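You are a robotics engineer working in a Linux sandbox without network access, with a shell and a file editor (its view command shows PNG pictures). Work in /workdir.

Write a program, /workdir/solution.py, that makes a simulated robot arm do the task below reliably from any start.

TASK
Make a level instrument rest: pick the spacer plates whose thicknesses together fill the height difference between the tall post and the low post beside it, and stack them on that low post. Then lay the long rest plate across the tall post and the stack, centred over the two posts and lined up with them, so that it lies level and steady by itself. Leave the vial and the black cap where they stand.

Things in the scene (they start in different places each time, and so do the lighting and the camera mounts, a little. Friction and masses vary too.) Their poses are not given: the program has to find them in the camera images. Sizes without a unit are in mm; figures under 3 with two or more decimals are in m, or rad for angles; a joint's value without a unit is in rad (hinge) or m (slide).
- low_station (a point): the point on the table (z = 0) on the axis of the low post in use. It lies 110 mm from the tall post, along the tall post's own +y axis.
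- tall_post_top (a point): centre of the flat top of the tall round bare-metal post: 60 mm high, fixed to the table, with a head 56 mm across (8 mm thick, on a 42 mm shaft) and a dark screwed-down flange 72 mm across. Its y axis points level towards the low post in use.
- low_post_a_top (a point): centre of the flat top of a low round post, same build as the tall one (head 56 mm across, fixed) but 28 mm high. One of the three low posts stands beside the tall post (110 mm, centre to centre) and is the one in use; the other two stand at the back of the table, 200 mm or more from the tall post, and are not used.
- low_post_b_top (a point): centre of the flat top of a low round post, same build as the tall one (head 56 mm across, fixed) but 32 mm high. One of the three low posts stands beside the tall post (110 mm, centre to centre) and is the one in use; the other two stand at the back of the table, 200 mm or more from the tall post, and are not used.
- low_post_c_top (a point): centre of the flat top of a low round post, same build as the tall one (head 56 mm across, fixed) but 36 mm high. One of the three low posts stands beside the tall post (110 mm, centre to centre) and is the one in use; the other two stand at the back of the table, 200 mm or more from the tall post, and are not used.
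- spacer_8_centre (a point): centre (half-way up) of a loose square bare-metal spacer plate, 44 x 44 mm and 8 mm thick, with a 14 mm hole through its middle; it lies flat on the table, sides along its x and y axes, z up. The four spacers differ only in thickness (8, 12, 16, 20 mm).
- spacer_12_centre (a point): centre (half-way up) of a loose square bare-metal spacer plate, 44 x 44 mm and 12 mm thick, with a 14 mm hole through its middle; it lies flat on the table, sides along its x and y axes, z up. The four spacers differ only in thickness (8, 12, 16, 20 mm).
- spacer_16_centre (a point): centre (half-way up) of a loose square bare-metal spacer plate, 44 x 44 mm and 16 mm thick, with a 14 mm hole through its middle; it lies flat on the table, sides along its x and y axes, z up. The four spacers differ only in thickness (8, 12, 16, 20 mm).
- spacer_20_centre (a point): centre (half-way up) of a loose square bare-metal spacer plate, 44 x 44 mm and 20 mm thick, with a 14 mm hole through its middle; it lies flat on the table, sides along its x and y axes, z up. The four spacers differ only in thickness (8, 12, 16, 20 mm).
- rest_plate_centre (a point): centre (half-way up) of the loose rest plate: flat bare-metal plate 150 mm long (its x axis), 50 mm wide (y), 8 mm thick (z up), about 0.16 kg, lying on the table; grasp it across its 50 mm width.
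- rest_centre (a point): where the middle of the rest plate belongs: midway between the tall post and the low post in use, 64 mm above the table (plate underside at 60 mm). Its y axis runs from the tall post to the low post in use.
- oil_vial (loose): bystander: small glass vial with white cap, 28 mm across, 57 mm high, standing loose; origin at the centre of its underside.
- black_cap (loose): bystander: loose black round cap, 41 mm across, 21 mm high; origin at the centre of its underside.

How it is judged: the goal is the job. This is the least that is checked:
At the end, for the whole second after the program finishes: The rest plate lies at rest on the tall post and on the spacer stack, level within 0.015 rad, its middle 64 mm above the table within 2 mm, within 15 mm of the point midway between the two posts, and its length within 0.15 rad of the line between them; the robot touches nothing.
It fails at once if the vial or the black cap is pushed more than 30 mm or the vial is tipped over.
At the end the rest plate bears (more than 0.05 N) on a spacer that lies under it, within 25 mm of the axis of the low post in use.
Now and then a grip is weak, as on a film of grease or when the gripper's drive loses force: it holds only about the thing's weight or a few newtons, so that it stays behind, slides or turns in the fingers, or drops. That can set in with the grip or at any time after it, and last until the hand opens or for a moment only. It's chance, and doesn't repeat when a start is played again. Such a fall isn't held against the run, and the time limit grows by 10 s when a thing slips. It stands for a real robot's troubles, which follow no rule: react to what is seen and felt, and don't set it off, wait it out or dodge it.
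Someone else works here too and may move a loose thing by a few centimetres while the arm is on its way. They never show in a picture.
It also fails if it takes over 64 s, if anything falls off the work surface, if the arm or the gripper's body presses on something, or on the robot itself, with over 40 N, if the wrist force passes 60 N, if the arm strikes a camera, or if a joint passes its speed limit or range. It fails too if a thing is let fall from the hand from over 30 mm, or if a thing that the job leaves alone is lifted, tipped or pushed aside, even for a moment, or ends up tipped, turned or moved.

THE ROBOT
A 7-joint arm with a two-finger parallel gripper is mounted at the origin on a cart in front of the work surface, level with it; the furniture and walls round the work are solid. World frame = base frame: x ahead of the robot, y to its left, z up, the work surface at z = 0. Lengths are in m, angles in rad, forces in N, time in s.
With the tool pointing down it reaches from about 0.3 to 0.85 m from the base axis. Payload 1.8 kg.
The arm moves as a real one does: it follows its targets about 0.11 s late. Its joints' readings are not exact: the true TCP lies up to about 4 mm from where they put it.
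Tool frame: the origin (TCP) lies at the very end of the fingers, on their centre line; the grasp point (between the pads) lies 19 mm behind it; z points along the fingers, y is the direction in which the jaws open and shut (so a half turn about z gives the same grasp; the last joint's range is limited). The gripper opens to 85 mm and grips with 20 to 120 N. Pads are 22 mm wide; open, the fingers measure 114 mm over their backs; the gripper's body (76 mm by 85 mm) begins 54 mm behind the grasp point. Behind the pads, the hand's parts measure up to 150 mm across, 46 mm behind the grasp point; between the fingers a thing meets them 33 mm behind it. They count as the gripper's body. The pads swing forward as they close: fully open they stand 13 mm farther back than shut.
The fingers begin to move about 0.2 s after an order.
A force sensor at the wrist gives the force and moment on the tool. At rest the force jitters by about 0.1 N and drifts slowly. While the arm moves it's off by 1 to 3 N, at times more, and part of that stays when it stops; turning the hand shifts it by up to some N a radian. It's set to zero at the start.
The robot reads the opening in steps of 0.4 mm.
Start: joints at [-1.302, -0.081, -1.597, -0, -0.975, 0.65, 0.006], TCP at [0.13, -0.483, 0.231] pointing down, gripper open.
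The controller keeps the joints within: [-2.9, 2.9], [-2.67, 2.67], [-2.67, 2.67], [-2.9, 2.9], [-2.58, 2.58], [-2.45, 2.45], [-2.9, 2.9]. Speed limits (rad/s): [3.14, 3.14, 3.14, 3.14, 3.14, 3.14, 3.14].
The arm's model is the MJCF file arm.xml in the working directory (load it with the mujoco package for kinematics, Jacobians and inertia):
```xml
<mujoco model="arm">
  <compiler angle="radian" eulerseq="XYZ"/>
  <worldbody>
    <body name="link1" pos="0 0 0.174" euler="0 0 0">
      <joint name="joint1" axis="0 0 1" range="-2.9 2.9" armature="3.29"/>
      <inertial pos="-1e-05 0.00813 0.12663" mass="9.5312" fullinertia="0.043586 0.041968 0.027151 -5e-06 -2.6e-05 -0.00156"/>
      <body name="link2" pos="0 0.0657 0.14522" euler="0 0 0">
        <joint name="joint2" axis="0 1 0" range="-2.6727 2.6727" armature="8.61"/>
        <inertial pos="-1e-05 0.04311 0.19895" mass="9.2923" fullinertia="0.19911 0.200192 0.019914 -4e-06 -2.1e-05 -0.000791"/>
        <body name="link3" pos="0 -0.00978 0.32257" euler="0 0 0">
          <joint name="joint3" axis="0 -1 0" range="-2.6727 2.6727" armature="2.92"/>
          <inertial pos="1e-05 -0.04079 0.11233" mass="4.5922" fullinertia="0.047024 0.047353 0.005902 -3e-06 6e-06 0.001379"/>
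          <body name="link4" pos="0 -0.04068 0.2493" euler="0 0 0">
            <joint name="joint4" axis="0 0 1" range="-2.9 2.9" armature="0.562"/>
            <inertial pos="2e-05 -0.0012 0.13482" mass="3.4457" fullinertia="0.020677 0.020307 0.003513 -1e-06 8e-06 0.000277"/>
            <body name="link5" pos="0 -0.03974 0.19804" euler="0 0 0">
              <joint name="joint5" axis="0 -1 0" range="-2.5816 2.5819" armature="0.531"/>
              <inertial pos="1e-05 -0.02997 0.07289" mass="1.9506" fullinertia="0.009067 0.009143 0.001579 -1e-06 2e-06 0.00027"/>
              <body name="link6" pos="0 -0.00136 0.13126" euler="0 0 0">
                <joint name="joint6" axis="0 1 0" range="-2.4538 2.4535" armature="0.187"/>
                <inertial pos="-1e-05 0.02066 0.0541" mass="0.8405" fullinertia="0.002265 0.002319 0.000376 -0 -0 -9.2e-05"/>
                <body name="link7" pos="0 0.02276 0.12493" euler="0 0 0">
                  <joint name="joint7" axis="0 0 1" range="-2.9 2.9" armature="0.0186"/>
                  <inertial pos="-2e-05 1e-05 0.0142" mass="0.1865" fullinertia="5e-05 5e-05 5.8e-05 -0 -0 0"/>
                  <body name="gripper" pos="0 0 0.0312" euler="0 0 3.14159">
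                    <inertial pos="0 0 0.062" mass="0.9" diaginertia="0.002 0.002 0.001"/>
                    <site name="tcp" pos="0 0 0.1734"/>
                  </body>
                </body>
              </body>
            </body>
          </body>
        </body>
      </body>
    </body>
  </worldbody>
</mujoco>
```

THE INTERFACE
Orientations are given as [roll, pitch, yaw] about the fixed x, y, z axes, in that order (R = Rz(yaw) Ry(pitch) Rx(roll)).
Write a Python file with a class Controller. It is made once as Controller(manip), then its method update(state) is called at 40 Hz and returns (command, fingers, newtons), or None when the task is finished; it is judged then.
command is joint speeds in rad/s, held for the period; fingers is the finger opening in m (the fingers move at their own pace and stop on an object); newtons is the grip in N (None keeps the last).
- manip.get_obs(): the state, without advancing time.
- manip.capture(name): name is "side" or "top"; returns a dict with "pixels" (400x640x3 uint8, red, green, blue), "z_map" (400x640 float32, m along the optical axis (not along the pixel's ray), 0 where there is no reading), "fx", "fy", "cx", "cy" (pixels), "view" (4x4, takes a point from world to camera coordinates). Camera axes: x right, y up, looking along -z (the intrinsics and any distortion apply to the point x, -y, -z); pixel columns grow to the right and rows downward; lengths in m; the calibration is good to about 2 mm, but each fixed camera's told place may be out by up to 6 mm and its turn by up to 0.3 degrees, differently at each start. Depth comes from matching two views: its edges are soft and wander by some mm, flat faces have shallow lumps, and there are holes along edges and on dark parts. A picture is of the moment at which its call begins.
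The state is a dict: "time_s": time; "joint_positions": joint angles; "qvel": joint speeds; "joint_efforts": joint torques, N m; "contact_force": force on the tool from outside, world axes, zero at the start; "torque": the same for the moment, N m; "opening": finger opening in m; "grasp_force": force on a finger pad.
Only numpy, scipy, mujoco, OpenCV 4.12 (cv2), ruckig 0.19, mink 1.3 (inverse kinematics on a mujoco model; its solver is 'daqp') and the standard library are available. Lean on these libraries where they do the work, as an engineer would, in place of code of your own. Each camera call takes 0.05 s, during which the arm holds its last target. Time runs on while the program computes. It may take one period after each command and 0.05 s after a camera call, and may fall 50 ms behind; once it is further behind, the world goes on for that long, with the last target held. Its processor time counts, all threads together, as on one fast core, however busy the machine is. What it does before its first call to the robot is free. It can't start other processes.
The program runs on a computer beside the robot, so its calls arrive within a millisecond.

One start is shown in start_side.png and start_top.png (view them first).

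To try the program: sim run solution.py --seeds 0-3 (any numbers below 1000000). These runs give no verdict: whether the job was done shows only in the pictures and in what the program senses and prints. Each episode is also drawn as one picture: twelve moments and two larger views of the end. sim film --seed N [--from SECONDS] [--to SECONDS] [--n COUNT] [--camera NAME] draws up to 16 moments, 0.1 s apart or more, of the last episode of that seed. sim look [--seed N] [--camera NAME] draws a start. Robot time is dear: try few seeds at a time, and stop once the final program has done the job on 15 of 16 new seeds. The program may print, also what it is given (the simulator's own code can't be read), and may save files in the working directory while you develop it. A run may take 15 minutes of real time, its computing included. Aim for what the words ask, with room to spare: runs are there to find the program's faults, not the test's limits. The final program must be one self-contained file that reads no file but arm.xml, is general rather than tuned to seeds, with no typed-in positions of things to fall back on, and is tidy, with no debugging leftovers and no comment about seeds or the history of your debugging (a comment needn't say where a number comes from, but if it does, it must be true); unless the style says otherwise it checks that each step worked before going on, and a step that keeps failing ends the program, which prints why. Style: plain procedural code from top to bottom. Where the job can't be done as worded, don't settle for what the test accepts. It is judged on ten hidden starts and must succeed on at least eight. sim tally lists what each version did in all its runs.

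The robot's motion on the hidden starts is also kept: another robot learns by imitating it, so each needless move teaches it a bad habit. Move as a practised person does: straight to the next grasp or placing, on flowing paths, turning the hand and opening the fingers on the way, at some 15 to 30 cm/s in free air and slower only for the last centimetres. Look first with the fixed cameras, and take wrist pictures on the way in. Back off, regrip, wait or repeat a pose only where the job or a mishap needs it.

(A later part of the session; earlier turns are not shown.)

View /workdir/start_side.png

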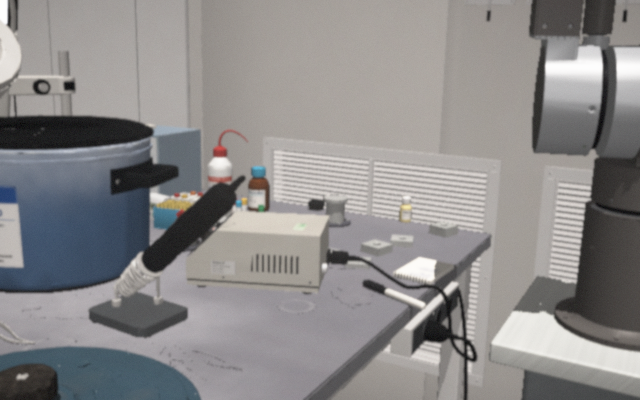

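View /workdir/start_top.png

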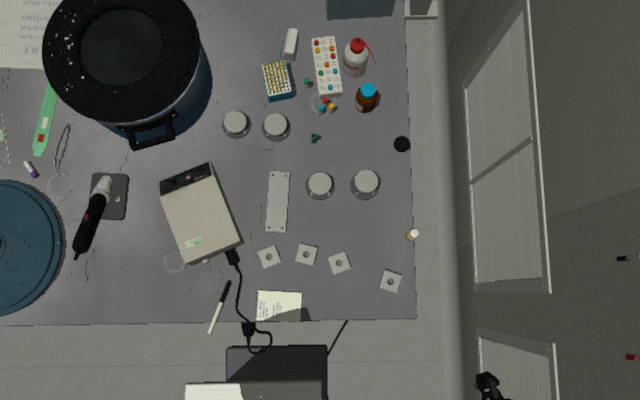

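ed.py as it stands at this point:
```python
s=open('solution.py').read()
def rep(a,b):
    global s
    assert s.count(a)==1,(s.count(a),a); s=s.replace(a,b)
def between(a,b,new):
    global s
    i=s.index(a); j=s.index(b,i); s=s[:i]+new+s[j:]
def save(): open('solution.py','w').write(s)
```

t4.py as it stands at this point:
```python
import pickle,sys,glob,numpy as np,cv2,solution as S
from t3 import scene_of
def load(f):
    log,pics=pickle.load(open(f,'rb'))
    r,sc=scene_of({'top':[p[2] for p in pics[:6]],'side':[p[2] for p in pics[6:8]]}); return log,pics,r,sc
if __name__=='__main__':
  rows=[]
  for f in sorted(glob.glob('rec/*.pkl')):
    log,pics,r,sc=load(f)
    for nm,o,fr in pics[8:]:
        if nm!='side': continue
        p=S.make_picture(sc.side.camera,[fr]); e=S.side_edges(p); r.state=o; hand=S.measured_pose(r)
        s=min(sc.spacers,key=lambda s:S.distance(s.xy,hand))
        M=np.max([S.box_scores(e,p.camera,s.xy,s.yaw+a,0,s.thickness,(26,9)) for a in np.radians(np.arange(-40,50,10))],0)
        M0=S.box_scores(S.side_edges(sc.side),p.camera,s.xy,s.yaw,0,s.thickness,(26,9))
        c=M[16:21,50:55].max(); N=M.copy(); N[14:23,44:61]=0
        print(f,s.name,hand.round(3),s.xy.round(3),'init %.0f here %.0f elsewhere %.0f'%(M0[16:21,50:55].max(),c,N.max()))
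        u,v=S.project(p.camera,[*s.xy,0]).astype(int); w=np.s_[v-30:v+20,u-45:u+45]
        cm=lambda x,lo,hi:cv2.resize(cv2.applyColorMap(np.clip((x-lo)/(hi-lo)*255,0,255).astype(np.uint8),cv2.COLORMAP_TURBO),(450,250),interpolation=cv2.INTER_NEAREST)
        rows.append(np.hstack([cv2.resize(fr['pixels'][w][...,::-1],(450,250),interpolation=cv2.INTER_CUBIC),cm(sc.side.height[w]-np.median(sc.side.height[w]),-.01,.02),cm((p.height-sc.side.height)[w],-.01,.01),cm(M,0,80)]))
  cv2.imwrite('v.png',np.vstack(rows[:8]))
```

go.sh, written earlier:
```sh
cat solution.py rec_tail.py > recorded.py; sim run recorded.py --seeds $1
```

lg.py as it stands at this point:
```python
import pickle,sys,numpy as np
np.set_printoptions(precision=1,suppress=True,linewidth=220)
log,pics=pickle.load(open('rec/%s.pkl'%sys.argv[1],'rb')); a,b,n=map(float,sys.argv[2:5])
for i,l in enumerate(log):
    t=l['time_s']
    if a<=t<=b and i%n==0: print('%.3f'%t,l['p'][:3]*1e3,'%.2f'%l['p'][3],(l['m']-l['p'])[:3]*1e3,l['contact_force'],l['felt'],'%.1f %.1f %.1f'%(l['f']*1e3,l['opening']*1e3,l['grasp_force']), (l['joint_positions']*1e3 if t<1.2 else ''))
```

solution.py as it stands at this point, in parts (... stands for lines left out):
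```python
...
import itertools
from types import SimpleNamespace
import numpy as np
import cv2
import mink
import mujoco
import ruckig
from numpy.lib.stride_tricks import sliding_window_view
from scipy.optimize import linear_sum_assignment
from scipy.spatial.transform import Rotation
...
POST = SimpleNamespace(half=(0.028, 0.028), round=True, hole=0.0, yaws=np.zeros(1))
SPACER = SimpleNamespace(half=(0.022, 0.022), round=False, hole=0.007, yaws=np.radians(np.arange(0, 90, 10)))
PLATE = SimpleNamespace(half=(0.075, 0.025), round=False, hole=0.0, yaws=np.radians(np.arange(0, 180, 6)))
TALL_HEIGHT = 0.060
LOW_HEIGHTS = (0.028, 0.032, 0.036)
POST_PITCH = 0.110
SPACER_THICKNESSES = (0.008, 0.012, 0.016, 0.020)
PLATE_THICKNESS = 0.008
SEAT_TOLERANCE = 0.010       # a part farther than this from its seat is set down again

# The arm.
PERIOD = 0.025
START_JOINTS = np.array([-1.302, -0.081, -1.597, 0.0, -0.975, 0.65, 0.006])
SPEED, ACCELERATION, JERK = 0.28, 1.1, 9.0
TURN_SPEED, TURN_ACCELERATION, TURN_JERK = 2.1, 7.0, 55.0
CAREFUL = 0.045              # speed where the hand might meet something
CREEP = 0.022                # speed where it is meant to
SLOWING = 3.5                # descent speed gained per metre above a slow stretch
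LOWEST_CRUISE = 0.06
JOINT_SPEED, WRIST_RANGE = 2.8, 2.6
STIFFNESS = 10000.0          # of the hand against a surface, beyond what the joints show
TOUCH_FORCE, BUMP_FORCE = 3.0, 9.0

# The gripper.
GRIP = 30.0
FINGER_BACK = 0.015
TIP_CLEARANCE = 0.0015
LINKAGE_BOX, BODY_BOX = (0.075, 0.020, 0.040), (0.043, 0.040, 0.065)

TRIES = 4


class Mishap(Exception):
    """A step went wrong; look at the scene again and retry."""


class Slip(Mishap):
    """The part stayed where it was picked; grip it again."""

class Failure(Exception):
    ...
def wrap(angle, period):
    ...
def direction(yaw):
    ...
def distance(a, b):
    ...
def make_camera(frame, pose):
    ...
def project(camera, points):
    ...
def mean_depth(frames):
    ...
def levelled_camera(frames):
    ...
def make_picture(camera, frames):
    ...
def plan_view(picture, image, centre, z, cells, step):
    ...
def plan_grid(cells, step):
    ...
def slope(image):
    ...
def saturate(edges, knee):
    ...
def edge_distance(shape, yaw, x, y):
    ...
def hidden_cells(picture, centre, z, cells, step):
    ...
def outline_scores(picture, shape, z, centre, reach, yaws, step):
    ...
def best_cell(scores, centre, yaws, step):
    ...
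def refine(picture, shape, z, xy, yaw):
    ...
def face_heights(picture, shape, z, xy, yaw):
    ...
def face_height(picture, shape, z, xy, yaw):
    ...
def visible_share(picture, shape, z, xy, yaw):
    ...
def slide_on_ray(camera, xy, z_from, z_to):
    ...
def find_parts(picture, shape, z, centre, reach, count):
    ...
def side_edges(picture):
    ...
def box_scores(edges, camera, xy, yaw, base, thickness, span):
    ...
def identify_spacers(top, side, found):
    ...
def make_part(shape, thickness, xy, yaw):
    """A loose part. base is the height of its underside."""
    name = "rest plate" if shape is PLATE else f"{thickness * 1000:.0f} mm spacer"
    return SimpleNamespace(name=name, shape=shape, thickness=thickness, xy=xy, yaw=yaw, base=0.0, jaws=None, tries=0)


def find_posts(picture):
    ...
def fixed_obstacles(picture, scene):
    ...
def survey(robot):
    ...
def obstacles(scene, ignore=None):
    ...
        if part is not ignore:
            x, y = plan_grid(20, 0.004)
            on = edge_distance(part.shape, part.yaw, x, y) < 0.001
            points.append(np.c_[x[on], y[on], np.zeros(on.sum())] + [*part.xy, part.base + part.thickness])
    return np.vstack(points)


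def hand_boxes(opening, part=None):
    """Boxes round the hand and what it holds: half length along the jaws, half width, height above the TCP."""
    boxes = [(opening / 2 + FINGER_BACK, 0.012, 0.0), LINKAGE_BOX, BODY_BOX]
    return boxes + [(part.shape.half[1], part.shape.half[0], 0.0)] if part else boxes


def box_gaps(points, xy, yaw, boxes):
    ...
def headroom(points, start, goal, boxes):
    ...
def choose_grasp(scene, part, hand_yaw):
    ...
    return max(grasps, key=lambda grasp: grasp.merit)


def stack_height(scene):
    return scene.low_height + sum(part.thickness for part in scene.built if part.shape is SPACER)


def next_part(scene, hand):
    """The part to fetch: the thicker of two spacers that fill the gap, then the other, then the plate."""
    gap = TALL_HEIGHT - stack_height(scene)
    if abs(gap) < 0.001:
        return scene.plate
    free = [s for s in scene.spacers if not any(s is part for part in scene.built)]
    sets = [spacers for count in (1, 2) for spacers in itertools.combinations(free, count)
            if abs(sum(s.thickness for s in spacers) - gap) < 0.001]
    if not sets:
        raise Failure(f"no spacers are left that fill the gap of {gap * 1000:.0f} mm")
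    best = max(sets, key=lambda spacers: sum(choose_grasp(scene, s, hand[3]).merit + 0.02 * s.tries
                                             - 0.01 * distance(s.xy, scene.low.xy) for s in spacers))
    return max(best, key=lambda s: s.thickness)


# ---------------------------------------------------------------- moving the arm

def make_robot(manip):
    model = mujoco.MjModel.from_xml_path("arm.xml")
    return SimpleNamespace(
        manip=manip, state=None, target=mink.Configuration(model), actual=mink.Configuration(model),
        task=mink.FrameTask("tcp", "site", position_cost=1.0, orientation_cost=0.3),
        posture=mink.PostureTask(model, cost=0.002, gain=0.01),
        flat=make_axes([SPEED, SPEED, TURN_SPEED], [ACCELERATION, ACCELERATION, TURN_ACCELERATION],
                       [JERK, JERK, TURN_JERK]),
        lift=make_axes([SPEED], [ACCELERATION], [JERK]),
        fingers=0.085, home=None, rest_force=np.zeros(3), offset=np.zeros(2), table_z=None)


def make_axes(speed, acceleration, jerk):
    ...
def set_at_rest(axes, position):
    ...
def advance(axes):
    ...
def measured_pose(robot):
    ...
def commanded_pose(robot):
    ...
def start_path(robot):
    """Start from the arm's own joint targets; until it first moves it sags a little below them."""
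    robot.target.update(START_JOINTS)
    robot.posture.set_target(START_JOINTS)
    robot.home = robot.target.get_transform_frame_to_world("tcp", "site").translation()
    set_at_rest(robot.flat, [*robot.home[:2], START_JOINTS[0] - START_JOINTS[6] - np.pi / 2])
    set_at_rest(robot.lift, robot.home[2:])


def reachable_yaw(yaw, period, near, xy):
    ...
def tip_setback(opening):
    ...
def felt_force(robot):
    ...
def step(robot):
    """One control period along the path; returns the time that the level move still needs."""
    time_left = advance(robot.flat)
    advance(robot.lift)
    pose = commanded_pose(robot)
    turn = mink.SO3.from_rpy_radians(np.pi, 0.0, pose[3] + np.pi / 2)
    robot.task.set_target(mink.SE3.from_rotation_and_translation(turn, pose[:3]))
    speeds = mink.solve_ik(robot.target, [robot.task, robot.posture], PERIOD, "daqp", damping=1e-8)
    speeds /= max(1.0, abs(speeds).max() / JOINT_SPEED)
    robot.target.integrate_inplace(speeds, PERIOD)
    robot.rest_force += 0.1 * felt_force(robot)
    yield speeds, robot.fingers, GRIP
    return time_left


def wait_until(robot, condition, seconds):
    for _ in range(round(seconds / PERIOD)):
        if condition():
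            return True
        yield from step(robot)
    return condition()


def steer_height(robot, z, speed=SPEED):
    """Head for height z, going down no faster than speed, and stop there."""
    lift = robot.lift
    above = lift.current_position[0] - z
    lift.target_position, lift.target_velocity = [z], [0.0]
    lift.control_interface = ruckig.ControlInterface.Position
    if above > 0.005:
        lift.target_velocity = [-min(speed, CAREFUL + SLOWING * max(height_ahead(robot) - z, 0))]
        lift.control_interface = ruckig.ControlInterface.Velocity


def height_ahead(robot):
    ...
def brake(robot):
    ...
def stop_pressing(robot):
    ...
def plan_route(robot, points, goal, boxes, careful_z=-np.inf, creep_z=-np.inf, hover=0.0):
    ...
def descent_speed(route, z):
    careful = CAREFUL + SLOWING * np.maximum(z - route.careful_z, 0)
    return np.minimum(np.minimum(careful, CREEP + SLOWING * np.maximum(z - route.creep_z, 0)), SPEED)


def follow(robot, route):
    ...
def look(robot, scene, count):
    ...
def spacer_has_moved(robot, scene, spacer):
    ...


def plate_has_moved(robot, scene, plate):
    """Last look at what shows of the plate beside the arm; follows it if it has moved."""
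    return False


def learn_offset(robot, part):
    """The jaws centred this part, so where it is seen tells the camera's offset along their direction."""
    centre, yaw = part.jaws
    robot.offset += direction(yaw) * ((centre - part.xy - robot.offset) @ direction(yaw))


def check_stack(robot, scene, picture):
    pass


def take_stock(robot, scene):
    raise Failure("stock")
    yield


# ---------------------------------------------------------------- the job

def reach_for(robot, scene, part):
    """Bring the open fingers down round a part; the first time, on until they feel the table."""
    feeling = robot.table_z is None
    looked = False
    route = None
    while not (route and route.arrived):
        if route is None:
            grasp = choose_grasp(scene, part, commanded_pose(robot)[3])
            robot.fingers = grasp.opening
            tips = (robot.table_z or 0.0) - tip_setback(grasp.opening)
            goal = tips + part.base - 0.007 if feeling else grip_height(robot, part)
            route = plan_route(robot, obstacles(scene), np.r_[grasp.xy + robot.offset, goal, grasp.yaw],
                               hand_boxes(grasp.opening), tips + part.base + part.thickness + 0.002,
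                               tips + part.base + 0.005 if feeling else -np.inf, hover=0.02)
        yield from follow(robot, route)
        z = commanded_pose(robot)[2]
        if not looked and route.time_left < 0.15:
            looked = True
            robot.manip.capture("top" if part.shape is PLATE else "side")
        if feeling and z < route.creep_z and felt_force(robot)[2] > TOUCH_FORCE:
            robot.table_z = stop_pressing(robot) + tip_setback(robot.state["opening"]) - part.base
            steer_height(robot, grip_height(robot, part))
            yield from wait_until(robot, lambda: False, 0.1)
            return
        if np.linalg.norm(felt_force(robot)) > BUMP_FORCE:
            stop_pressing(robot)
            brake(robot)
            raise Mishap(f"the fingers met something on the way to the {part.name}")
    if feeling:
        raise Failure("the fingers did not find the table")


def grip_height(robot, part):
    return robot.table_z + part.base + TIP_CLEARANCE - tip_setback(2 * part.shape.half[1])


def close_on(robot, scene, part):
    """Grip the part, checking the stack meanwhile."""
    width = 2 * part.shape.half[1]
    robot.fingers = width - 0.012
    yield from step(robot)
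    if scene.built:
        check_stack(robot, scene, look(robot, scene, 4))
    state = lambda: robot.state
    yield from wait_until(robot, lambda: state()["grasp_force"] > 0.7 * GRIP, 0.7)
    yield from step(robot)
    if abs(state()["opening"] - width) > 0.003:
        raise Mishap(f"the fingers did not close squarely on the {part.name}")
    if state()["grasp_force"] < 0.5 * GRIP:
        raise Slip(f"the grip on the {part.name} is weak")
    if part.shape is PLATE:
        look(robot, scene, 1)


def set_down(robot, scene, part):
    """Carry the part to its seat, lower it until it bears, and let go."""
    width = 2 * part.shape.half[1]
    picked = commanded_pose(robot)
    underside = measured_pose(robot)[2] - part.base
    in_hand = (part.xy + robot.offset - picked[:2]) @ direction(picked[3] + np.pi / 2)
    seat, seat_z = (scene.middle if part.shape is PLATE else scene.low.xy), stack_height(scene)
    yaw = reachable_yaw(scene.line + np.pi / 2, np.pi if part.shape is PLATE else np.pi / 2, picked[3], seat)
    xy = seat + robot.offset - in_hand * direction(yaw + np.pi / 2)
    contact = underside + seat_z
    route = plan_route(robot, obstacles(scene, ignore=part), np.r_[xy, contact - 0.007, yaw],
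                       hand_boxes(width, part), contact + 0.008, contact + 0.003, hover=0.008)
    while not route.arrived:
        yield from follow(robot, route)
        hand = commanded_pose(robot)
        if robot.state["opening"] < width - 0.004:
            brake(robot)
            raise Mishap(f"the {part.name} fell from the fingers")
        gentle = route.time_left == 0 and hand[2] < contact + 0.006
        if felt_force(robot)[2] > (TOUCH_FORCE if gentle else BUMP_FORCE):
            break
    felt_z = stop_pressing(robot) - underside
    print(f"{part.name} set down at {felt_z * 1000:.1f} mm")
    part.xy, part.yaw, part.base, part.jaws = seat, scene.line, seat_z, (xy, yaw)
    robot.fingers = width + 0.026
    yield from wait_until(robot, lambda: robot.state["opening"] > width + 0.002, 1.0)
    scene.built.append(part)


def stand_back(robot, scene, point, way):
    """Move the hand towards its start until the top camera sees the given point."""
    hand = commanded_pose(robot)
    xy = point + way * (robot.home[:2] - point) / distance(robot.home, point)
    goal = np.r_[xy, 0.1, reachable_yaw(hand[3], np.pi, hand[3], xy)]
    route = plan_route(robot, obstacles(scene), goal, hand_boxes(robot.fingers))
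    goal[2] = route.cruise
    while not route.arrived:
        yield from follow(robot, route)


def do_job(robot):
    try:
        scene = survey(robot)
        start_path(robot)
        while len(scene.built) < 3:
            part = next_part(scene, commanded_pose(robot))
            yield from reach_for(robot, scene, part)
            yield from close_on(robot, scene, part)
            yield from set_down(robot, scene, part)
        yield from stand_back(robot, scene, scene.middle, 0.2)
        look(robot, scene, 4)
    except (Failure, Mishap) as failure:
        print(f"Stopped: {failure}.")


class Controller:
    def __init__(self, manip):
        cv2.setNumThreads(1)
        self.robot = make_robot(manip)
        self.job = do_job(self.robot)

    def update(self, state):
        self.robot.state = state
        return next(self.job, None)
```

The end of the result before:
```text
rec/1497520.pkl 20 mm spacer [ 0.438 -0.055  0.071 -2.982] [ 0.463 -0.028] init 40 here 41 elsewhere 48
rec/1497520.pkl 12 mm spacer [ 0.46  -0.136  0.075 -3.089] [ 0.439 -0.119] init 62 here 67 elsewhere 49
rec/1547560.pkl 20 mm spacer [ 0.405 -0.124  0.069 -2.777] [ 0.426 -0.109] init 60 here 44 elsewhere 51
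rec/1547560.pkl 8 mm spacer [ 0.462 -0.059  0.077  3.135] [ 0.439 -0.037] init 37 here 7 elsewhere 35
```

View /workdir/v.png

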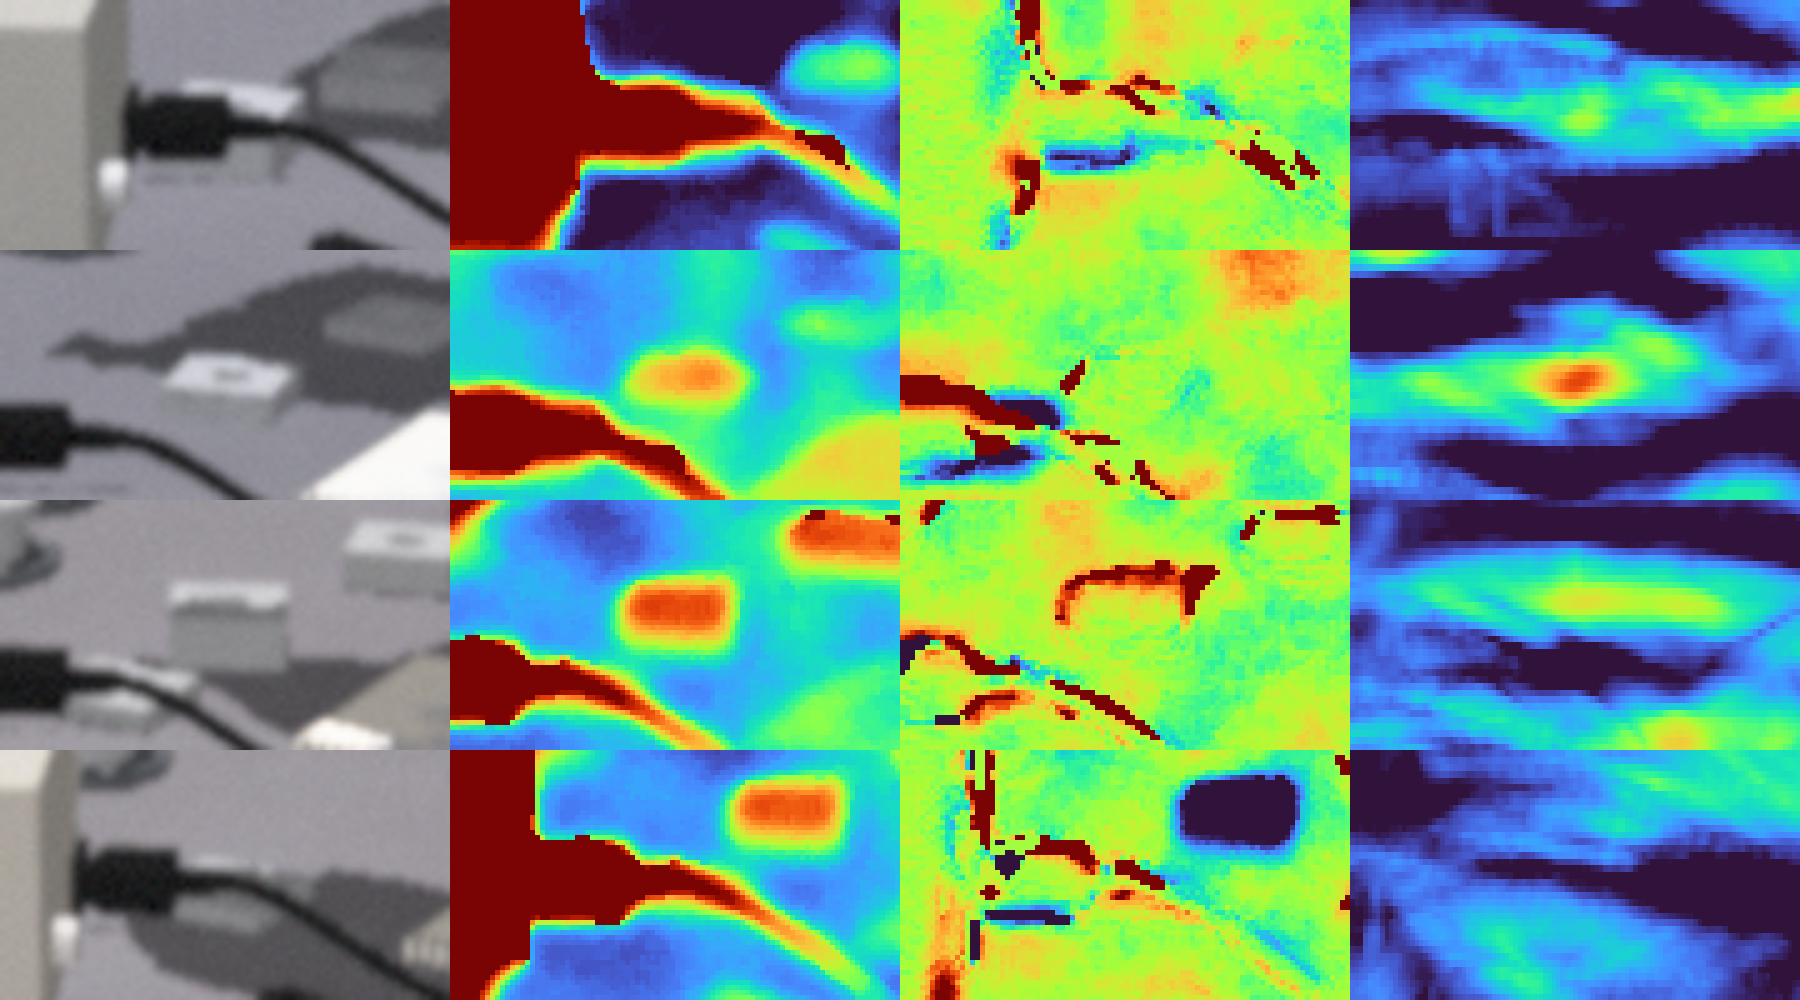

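```bash
cd /workdir; python - <<'E'
from ed import *
rep("base=0.0, jaws=None, tries=0)","base=0.0, tilt=0.0, jaws=None)")
between("def next_part","# ---------------------------------------------------------------- moving",'''def choose_spacers(scene, hand_yaw):
    """Two spacers that fill the gap, the thicker first; by choice those that are easy to grasp and near."""
    gap = TALL_HEIGHT - scene.low_height
    pairs = [pair for pair in itertools.combinations(scene.spacers, 2)
             if abs(pair[0].thickness + pair[1].thickness - gap) < 0.001]
    best = max(pairs, key=lambda pair: sum(choose_grasp(scene, s, hand_yaw).merit - 0.01 * distance(s.xy, scene.low.xy)
                                           for s in pair))
    return sorted(best, key=lambda s: -s.thickness)


def seat_of(scene, part):
    return scene.middle if part.shape is PLATE else scene.low.xy


''')
rep("posture=mink.PostureTask(model, cost=0.002, gain=0.01),","posture=mink.PostureTask(model, cost=0.05 * np.eye(7)[5]),")
rep("        lift=make_axes([SPEED], [ACCELERATION], [JERK]),\n","        lift=make_axes([LIFT_SPEED], [ACCELERATION], [JERK]), bend=make_axes([0.35], [1.5], [12.0]),\n")
rep("CAREFUL = ","LIFT_SPEED = 0.22\nCAREFUL = ")
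rep("def steer_height(robot, z, speed=SPEED)","def steer_height(robot, z, speed=LIFT_SPEED)")
rep("route.creep_z, 0)), SPEED)","route.creep_z, 0)), LIFT_SPEED)")
rep("STIFFNESS =","WRIST_BEND = 0.2             # joint 6, nearly straight so that the wrist hides little from above\nSTIFFNESS =")
rep("    robot.posture.set_target(START_JOINTS)\n","")
rep("    set_at_rest(robot.lift, robot.home[2:])\n","    set_at_rest(robot.lift, robot.home[2:])\n    set_at_rest(robot.bend, START_JOINTS[5:6])\n    robot.bend.target_position = [WRIST_BEND]\n")
rep("    advance(robot.lift)\n","    advance(robot.lift)\n    advance(robot.bend)\n    robot.posture.set_target(np.full(7, robot.bend.current_position[0]))\n")
rep("0.1 * felt_force(robot)","0.1 * np.clip(felt_force(robot), -1.5, 1.5)")
rep("return boxes + [(part.shape.half[1], part.shape.half[0], 0.0)] if part else boxes","return boxes + [(part.shape.half[1], part.shape.half[0], -droop(part))] if part else boxes")
rep("def hand_boxes",'''def droop(part):
    """How far the low end of a tilted part lies below its middle."""
    return part.shape.half[0] * abs(part.tilt)


def hand_boxes''')
between("def learn_offset","class Controller",'''def learn_offset(robot, part):
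    """The jaws centred this part, so where it is seen tells the camera's offset along their direction."""
    centre, yaw = part.jaws
    change = (centre - part.xy - robot.offset) @ direction(yaw)
    if abs(change) < 0.014:
        robot.offset += change * direction(yaw)


def check_stack(robot, scene, picture):
    """See that the last spacer lies on its seat, as far as the arm lets the camera see it."""
    spacer, top = scene.built[-1], stack_height(scene)
    if visible_share(picture, SPACER, top, spacer.xy, spacer.yaw) < 0.8:
        return
    if abs(face_height(picture, SPACER, top, spacer.xy, spacer.yaw) - top) > 0.006:
        raise Mishap(f"the {spacer.name} is not on the low post")
    yaws = spacer.yaw + np.radians([-3, 0, 3])
    seen = best_cell(outline_scores(picture, SPACER, top, spacer.xy, 0.022, yaws, 0.001), spacer.xy, yaws, 0.001)
    print("DBG stack", seen.score, (seen.xy - spacer.xy).round(4), face_height(picture, SPACER, top, seen.xy, spacer.yaw) - top)
    if seen.score > 0.4:
        spacer.xy = seen.xy
        if len(scene.built) == 1 and spacer.jaws:
            learn_offset(robot, spacer)
        if distance(spacer.xy, scene.low.xy) > STACK_TOLERANCE:
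            raise Mishap(f"the {spacer.name} lies off the middle of the low post")


def find_plate_again(scene, picture):
    """Find the plate on the table or on the posts; returns whether it is accounted for."""
    plate = scene.plate
    found = find_parts(picture, PLATE, TALL_HEIGHT + PLATE_THICKNESS, scene.middle, 0.04, 1)
    if not found or found[0].score < 0.5 or found[0].top < TALL_HEIGHT:
        found += find_parts(picture, PLATE, 0.015, scene.middle, 0.28, 1)
    seen = max(found, key=lambda p: p.score, default=None)
    if seen is None or seen.score < 0.45:
        return False
    heights, along = face_heights(picture, PLATE, seen.top, seen.xy, seen.yaw)
    tilt = (np.median(heights[along > 0.025]) - np.median(heights[along < -0.025])) / 0.092
    plate.xy, plate.yaw, plate.tilt = seen.xy, seen.yaw, tilt if abs(tilt) > 0.06 else 0.0
    plate.base = seen.top - PLATE_THICKNESS if seen.top > PLATE_THICKNESS + 0.004 else 0.0
    print("DBG plate", seen.score, seen.top, tilt, (seen.xy - scene.middle).round(4), wrap(seen.yaw - scene.line, np.pi))
    return True


def find_spacers_again(scene, picture, handled):
    """Find the spacers on the table and on the low post; returns whether all are accounted for."""
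    found = [s for s in find_parts(picture, SPACER, 0.014, scene.middle, 0.32, 6)
             if s.score > 0.55 and distance(s.xy, scene.low.xy) > 0.03]
    sought = [s for s in scene.spacers
              if s is handled or visible_share(picture, SPACER, s.base + s.thickness, s.xy, s.yaw) > 0.9]
    costs = [[min(distance(s.xy, f.xy), 0.1) / 0.02 + abs(f.top - s.thickness) / 0.004 for f in found] for s in sought]
    matches = dict(zip(*linear_sum_assignment(np.reshape(costs, (len(sought), len(found))))))
    missing = [s for i, s in enumerate(sought) if i not in matches]
    for i, k in matches.items():
        spacer, seen = sought[i], found[k]
        spacer.xy, spacer.yaw = seen.xy, seen.yaw
        spacer.base = seen.top - spacer.thickness if seen.top > spacer.thickness + 0.004 else 0.0
    stacked = [s for s in scene.plan[:2] if s in missing or (s in scene.built and s not in sought)]
    if stacked != scene.plan[:len(stacked)] or any(s not in stacked for s in missing):
        return False
    scene.built = stacked
    plate = scene.plate
    if not stacked or edge_distance(PLATE, plate.yaw, *(scene.low.xy - plate.xy)) < 0.02:
        return True
    spacer, top = stacked[-1], stack_height(scene)
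    seen = find_parts(picture, SPACER, top, scene.low.xy, 0.03, 1)
    if not seen or abs(seen[0].top - top) > 0.005:
        return False
    spacer.xy, spacer.yaw, spacer.base = seen[0].xy, seen[0].yaw, top - spacer.thickness
    if distance(spacer.xy, scene.low.xy) > SEAT_TOLERANCE:
        scene.built.pop()
    return True


def plate_is_seated(scene):
    plate = scene.plate
    return (abs(plate.base - TALL_HEIGHT) < 0.005 and not plate.tilt and abs(wrap(plate.yaw - scene.line, np.pi)) < 0.08
            and distance(plate.xy, scene.middle) < SEAT_TOLERANCE)


def stand_back(robot, scene, point, way):
    """Move the hand up and towards its start, out of the top camera's view of the given point."""
    hand = commanded_pose(robot)
    xy = point + min(way / distance(robot.home, point), 1.0) * (robot.home[:2] - point)
    goal = np.r_[xy, 0.1, reachable_yaw(hand[3], np.pi, hand[3], xy)]
    route = plan_route(robot, obstacles(scene), goal, hand_boxes(robot.fingers))
    route.leave = max(route.leave, 0.03)
    goal[2] = route.cruise = max(route.cruise, goal[2])
    while not route.arrived:
        yield from follow(robot, route)


def take_stock(robot, scene, handled):
    """After a mishap, stand back and see where the loose parts lie and how much of the rest stands."""
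    for spacer in scene.spacers:
        spacer.jaws = None
    point = handled.xy
    for way in (0.22, 0.42):
        yield from stand_back(robot, scene, point, way)
        picture = look(robot, scene, 4)
        if find_plate_again(scene, picture) and find_spacers_again(scene, picture, handled):
            if len(scene.built) == 2 and plate_is_seated(scene):
                scene.built.append(scene.plate)
            return
    raise Failure("not all of the parts can be found lying flat")


# ---------------------------------------------------------------- the job

def grip_height(robot, part):
    return robot.table_z + part.base + TIP_CLEARANCE - tip_setback(2 * part.shape.half[1])


def plan_reach(robot, scene, part):
    """The route to a grasp. Until the table has been felt, it goes on down past the part's underside."""
    grasp = choose_grasp(scene, part, commanded_pose(robot)[3])
    robot.fingers = grasp.opening
    tips_down = (robot.table_z or 0.0) + part.base - tip_setback(grasp.opening)
    z, creep_z = (tips_down - 0.007, tips_down + 0.005) if robot.table_z is None else (grip_height(robot, part), -np.inf)
    return plan_route(robot, obstacles(scene), np.r_[grasp.xy + robot.offset, z, grasp.yaw], hand_boxes(grasp.opening),
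                      tips_down + part.thickness + droop(part) + 0.002, creep_z, hover=0.025)


def reach_for(robot, scene, part):
    """Bring the open fingers down round a part; the first time, on until they feel the table."""
    route = plan_reach(robot, scene, part)
    looked = distance(commanded_pose(robot), route.goal) < 0.04
    while not route.arrived:
        yield from follow(robot, route)
        if not looked and route.time_left < 0.1:
            looked = True
            robot.manip.capture("top" if part.shape is PLATE else "side")
        if commanded_pose(robot)[2] < route.creep_z and felt_force(robot)[2] > TOUCH_FORCE:
            robot.table_z = stop_pressing(robot) + tip_setback(robot.state["opening"]) - part.base
            steer_height(robot, grip_height(robot, part))
            yield from wait_until(robot, lambda: False, 0.1)
            return
        if np.linalg.norm(felt_force(robot)) > BUMP_FORCE:
            stop_pressing(robot)
            raise Mishap(f"the fingers met something on the way to the {part.name}")
    if robot.table_z is None:
        raise Failure("the fingers did not find the table")


def close_on(robot, scene, part):
    """Grip the part, checking the stack while the fingers close."""
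    width = 2 * part.shape.half[1]
    robot.fingers = width - 0.012
    yield from step(robot)
    if scene.built:
        check_stack(robot, scene, look(robot, scene, 3))
    yield from wait_until(robot, lambda: robot.state["grasp_force"] > 0.7 * GRIP, 0.7)
    yield from step(robot)
    if abs(robot.state["opening"] - width) > 0.003:
        raise Mishap(f"the fingers did not close squarely on the {part.name}")
    if robot.state["grasp_force"] < 0.5 * GRIP:
        raise Slip(f"the grip on the {part.name} is weak")
    if part.shape is PLATE:
        look(robot, scene, 1)


def let_go(robot, part, gap):
    """Open the fingers, and wait until they stand the given gap clear of the part."""
    width = 2 * part.shape.half[1]
    robot.fingers = width + 0.03
    if not (yield from wait_until(robot, lambda: robot.state["opening"] > width + gap, 1.5)):
        raise Failure("the fingers do not open")


def set_down(robot, scene, part):
    """Carry the part to its seat, lower it until it bears, and let go."""
    width, picked, seat = 2 * part.shape.half[1], measured_pose(robot), seat_of(scene, part)
    off_centre = (part.xy + robot.offset - picked[:2]) @ direction(picked[3] + np.pi / 2)
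    symmetry = np.pi if part.shape is PLATE else np.pi / 2
    yaw = reachable_yaw(scene.line + np.pi / 2, symmetry, commanded_pose(robot)[3], seat)
    off_centre *= np.sign(np.cos(picked[3] - commanded_pose(robot)[3]))
    xy = seat + robot.offset - off_centre * direction(yaw + np.pi / 2)
    contact = picked[2] - part.base + stack_height(scene)
    route = plan_route(robot, obstacles(scene, ignore=part), np.r_[xy, contact - 0.007, yaw], hand_boxes(width, part),
                       contact + droop(part) + 0.008, contact + 0.003, hover=0.008)
    while not route.arrived:
        yield from follow(robot, route)
        hand, force = measured_pose(robot), felt_force(robot)
        if robot.state["opening"] < width - 0.003:
            if hand[2] < picked[2] + 0.022 and distance(hand, picked) < 0.008 and not part.base:
                raise Slip(f"the {part.name} stayed behind")
            part.xy, part.base = hand[:2] - robot.offset, 0.0
            raise Mishap(f"the {part.name} fell from the fingers")
        if route.time_left == 0 and force[2] > (TOUCH_FORCE if hand[2] < contact + 0.006 else BUMP_FORCE):
            break
        if np.linalg.norm(force) > 2 * BUMP_FORCE:
            stop_pressing(robot)
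            set_at_rest(robot.flat, [*hand[:2], commanded_pose(robot)[3]])
            route.leave, route.underway, route.time_left = hand[2] + 0.02, False, np.inf
            route.cruise = route.entry = hand[2] + 0.03
            if route.cruise > 0.2:
                raise Failure(f"the way is blocked for the {part.name}")
            steer_height(robot, route.cruise)
            yield from wait_until(robot, lambda: False, 0.25)
    miss = stop_pressing(robot) - contact
    print(f"DBG {part.name} set down {miss * 1000:.1f} mm")
    part.xy, part.yaw, part.base, part.tilt, part.jaws = seat, scene.line, stack_height(scene), 0.0, (xy, yaw)
    yield from let_go(robot, part, 0.002)
    if abs(miss) > 0.005:
        raise Mishap(f"the {part.name} did not bear at the expected height")
    scene.built.append(part)


def inspect(robot, scene):
    """Withdraw, and see that the plate lies where it should."""
    yield from stand_back(robot, scene, scene.middle, 0.2)
    if not (find_plate_again(scene, look(robot, scene, 4)) and plate_is_seated(scene)):
        scene.built.pop()
        raise Mishap("the rest plate does not lie where it should")


def do_job(robot):
    try:
        start_path(robot)
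        scene = survey(robot)
        scene.plan = choose_spacers(scene, commanded_pose(robot)[3]) + [scene.plate]
        print("DBG", scene.low_height, [(p.name, p.xy.round(3)) for p in scene.plan])
        mishaps = 0
        while len(scene.built) < len(scene.plan):
            part = scene.plan[len(scene.built)]
            try:
                yield from reach_for(robot, scene, part)
                yield from close_on(robot, scene, part)
                yield from set_down(robot, scene, part)
                if part is scene.plate:
                    yield from inspect(robot, scene)
            except Mishap as mishap:
                print(f"At {robot.state['time_s']:.1f} s {mishap}.")
                mishaps += 1
                if mishaps > MOST_MISHAPS:
                    raise Failure(f"{mishaps} things have gone wrong; the last: {mishap}") from mishap
                brake(robot)
                yield from let_go(robot, part, 0.01)
                if not isinstance(mishap, Slip):
                    yield from take_stock(robot, scene, part)
        print("The rest is built.")
    except Failure as failure:
        print(f"Stopped: {failure}.")


''')
rep("TRIES = 4","MOST_MISHAPS = 6")
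rep("SEAT_TOLERANCE = 0.010       # a part farther than this from its seat is set down again\n","SEAT_TOLERANCE = 0.010       # a part farther than this from its seat is set down again\nSTACK_TOLERANCE = 0.014\n")
rep('''    return SimpleNamespace(name=name,''','''    return Part(name=name,''')
rep("class Mishap(",'''class Part(SimpleNamespace):
    """A loose part; two are equal only if they are the same one."""
    __eq__, __ne__ = object.__eq__, object.__ne__


class Mishap(''')
save()
E
cat > t5.py <<'E'
from t4 import *
for f in sys.argv[1:]:
    log,pics,r,sc=load('rec/%s.pkl'%f); plan=S.choose_spacers(sc,-3.)
    groups=[]
    for nm,o,fr in pics[8:]:
        if nm!='top': continue
        if groups and o['time_s']-groups[-1][0]<.06: groups[-1][0]=o['time_s']; groups[-1][1].append(fr)
        else: groups.append([o['time_s'],[fr]])
    for t,fs in groups:
        p=S.make_picture(sc.top.camera,fs); print(f,t,len(fs)); sc.built=plan[:1 if t<10 else 2]
        for s in sc.built: s.xy=sc.low.xy; s.yaw=sc.line
        try: S.check_stack(r,sc,p)
        except S.Mishap as e: print(e)
        if t>15: S.find_plate_again(sc,p)
E
python t5.py 1497520 1547560; python mock.py 2 | tail -5
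```

```text
1497520 8.7 4
DBG stack 0.8510805368423462 [ 0.009 -0.001] -0.001085482120513917
1497520 12.3 1
DBG stack 0.4397030472755432 [0.007 0.   ] -0.0017544305324554421
1497520 12.925 4
DBG stack 0.7889946103096008 [0.006 0.   ] -0.001965438425540922
1497520 13.2 1
DBG stack 0.7109212875366211 [0.006 0.   ] -0.0007877400517463662
1497520 16.675 4
the 12 mm spacer is not on the low post
DBG plate 0.8277127742767334 0.06840009242296219 0.011230617 [ 0.0039 -0.007 ] 0.011033317030294532
1547560 7.775 4
DBG stack 0.8915253281593323 [ 0.002 -0.002] -0.0017400000691413925
1547560 11.0 1
DBG stack 0.8970604538917542 [ 0.001 -0.001] -0.00042880833148956077
1547560 11.725 4
DBG stack 0.8978615403175354 [ 0.001 -0.001] -0.0016641891002655007
1547560 12.0 1
DBG stack 0.8952232599258423 [ 0.001 -0.001] -0.0009227073192596413
At 47.2 s the 20 mm spacer is not on the low post.
DBG plate 0.9733898639678955 0.007454641163349152 0.032005083 [-0.0098  0.2115] -1.2836815078099932
49.975 [7.13285894e-01 8.90005176e-01 1.19907482e+00 1.20187255e-06
 5.16867859e-01 3.50000074e-01 7.66693751e-01] [-9.51853849e-02  1.95330922e-03 -1.84740746e+00  2.21299715e-09
 -1.09223186e+00  2.00000024e-01  1.32726061e+00]
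```

```bash
cd /workdir; python - <<'E'
from ed import *
rep("    off_centre *= np.sign(np.cos(picked[3] - commanded_pose(robot)[3]))\n","")
rep("""    part.xy, part.yaw, part.base, part.tilt, part.jaws = seat, scene.line, stack_height(scene), 0.0, (xy, yaw)
""","""    part.xy, part.yaw, part.base, part.tilt = seat, scene.line, stack_height(scene), 0.0
    part.jaws = measured_pose(robot)[:2], yaw
""")
save()
E
rm rec/*; sh go.sh 2-7
```

```text
seed 2: ran (16.76 s, 0.71 s of it while the program computed)
  peaks (forces smoothed over 0.04 s; joint_speed as a share of its limit): {'wrist_N': 49.31, 'joint_speed': 0.59}; upsets: ['rest_plate was moved 19 mm at 4.9 s']
  printed:
    DBG 0.036 [('16 mm spacer', array([ 0.391, -0.317])), ('8 mm spacer', array([ 0.448, -0.116])), ('rest plate', array([ 0.607, -0.042]))]
    DBG 16 mm spacer set down 0.8 mm
    DBG stack 0.9035533666610718 [0.007 0.002] -0.0023540992736816382
    DBG 8 mm spacer set down 1.5 mm
    DBG stack 0.36213868856430054 [0.006 0.003] -0.0029091326892375924
    At 11.8 s the fingers did not close squarely on the rest plate.
    DBG plate 0.8231702446937561 0.006835857406258583 -0.0048131053 [0.0265 0.2087] -1.375706427702903
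    DBG plate 0.9583186507225037 0.007839635014533997 0.0047111865 [0.0253 0.2086] -1.375706427702903
    Stopped: not all of the parts can be found lying flat.
    REC rec/1430590.pkl offset [-5.2  1.3] table_z 0.0025516143412200555
seed 3: stopped at 12.50 s: the force at the wrist passed 60 N (12.5 s, 0.21 s of it while the program computed)
  peaks (forces smoothed over 0.04 s; joint_speed as a share of its limit): {'wrist_N': 60.63, 'joint_speed': 0.56}; upsets: ['rest_plate was moved 25 mm at 2.2 s']
  printed:
    DBG 0.032 [('20 mm spacer', array([ 0.423, -0.113])), ('8 mm spacer', array([ 0.429, -0.328])), ('rest plate', array([ 0.605, -0.036]))]
    DBG 20 mm spacer set down 1.3 mm
    DBG stack 0.753811240196228 [ 0.007 -0.003] -0.0041198309957981155
    DBG 8 mm spacer set down 0.8 mm
    DBG stack 0.7824723720550537 [ 0.003 -0.002] -0.00314533472061157
    At 12.4 s the fingers did not close squarely on the rest plate.
seed 4: ran (17.27 s, 0.32 s of it while the program computed)
  peaks (forces smoothed over 0.04 s; joint_speed as a share of its limit): {'wrist_N': 16.21, 'joint_speed': 0.67}
  printed:
    DBG 0.028 [('20 mm spacer', array([ 0.382, -0.304])), ('12 mm spacer', array([ 0.412, -0.12 ])), ('rest plate', array([ 0.614, -0.046]))]
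    DBG 20 mm spacer set down 0.6 mm
    DBG stack 0.7518224120140076 [0.    0.001] -0.002751521348953248
    DBG 12 mm spacer set down 1.6 mm
    DBG stack 0.740597128868103 [-0.001  0.008] -0.0031544579565525033
    DBG rest plate set down 2.0 mm
    DBG plate 0.7391431331634521 0.06640283018350601 0.002875843 [0.0033 0.0009] 0.005201833567202829
    The rest is built.
    REC rec/1509047.pkl offset [ 0.7 -0.2] table_z 0.0021061809676748726
seed 5: ran (18.14 s, 0.19 s of it while the program computed)
  peaks (forces smoothed over 0.04 s; joint_speed as a share of its limit): {'wrist_N': 11.46, 'joint_speed': 0.77}
  printed:
    DBG 0.036 [('16 mm spacer', array([ 0.455, -0.023])), ('8 mm spacer', array([ 0.418, -0.323])), ('rest plate', array([ 0.595, -0.052]))]
    DBG 16 mm spacer set down 2.8 mm
    DBG stack 0.7760255336761475 [ 0.003 -0.003] -0.001020639061927793
    DBG 8 mm spacer set down -0.4 mm
    DBG rest plate set down 1.2 mm
    DBG plate 0.8989085555076599 0.06675126403570175 0.012934937 [0.0003 0.0039] -0.003439435300937266
    The rest is built.
    REC rec/1523464.pkl offset [-3.   0.4] table_z 0.001967528622963145
seed 6: ran (16.96 s, 0.23 s of it while the program computed)
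  peaks (forces smoothed over 0.04 s; joint_speed as a share of its limit): {'wrist_N': 22.54, 'joint_speed': 0.78}
  printed:
    DBG 0.036 [('16 mm spacer', array([ 0.418, -0.31 ])), ('8 mm spacer', array([ 0.423, -0.022])), ('rest plate', array([ 0.589, -0.036]))]
    DBG 16 mm spacer set down 0.7 mm
    DBG stack 0.733302116394043 [0.003 0.   ] -0.002680337846279142
    DBG 8 mm spacer set down 2.5 mm
    DBG stack 0.6561585664749146 [-0.002  0.007] -0.0019176727533340432
    DBG rest plate set down 1.9 mm
    DBG plate 0.8365960121154785 0.06693368405103683 -0.0015046933 [0.0032 0.0069] 0.0017064083427005272
    The rest is built.
    REC rec/1836676.pkl offset [-2.2  0.2] table_z 0.0026952784343132474
seed 7: ran (17.33 s, 0.21 s of it while the program computed)
  peaks (forces smoothed over 0.04 s; joint_speed as a share of its limit): {'wrist_N': 15.79, 'joint_speed': 0.75}
  printed:
    DBG 0.028 [('20 mm spacer', array([ 0.416, -0.208])), ('12 mm spacer', array([ 0.433, -0.024])), ('rest plate', array([ 0.565, -0.061]))]
    DBG 20 mm spacer set down 1.2 mm
    DBG stack 0.7508138418197632 [-0.001 -0.001] -0.0018020715117454539
    DBG 12 mm spacer set down 2.3 mm
    DBG rest plate set down 2.4 mm
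    DBG plate 0.8289165496826172 0.06780710816383362 0.0015980685 [0.002 0.003] 0.021685474424899542
    The rest is built.
    REC rec/1757763.pkl offset [ 2.6 -0.4] table_z 0.002033754919878902
seed 2 drawn, picture: /workdir/pics/film_15_2.png
seed 3 drawn, picture: /workdir/pics/film_15_3.png
seed 4 drawn, picture: /workdir/pics/film_15_4.png
seed 5 drawn, picture: /workdir/pics/film_15_5.png
seed 6 drawn, picture: /workdir/pics/film_15_6.png
seed 7 drawn, picture: /workdir/pics/film_15_7.png
6 run
```

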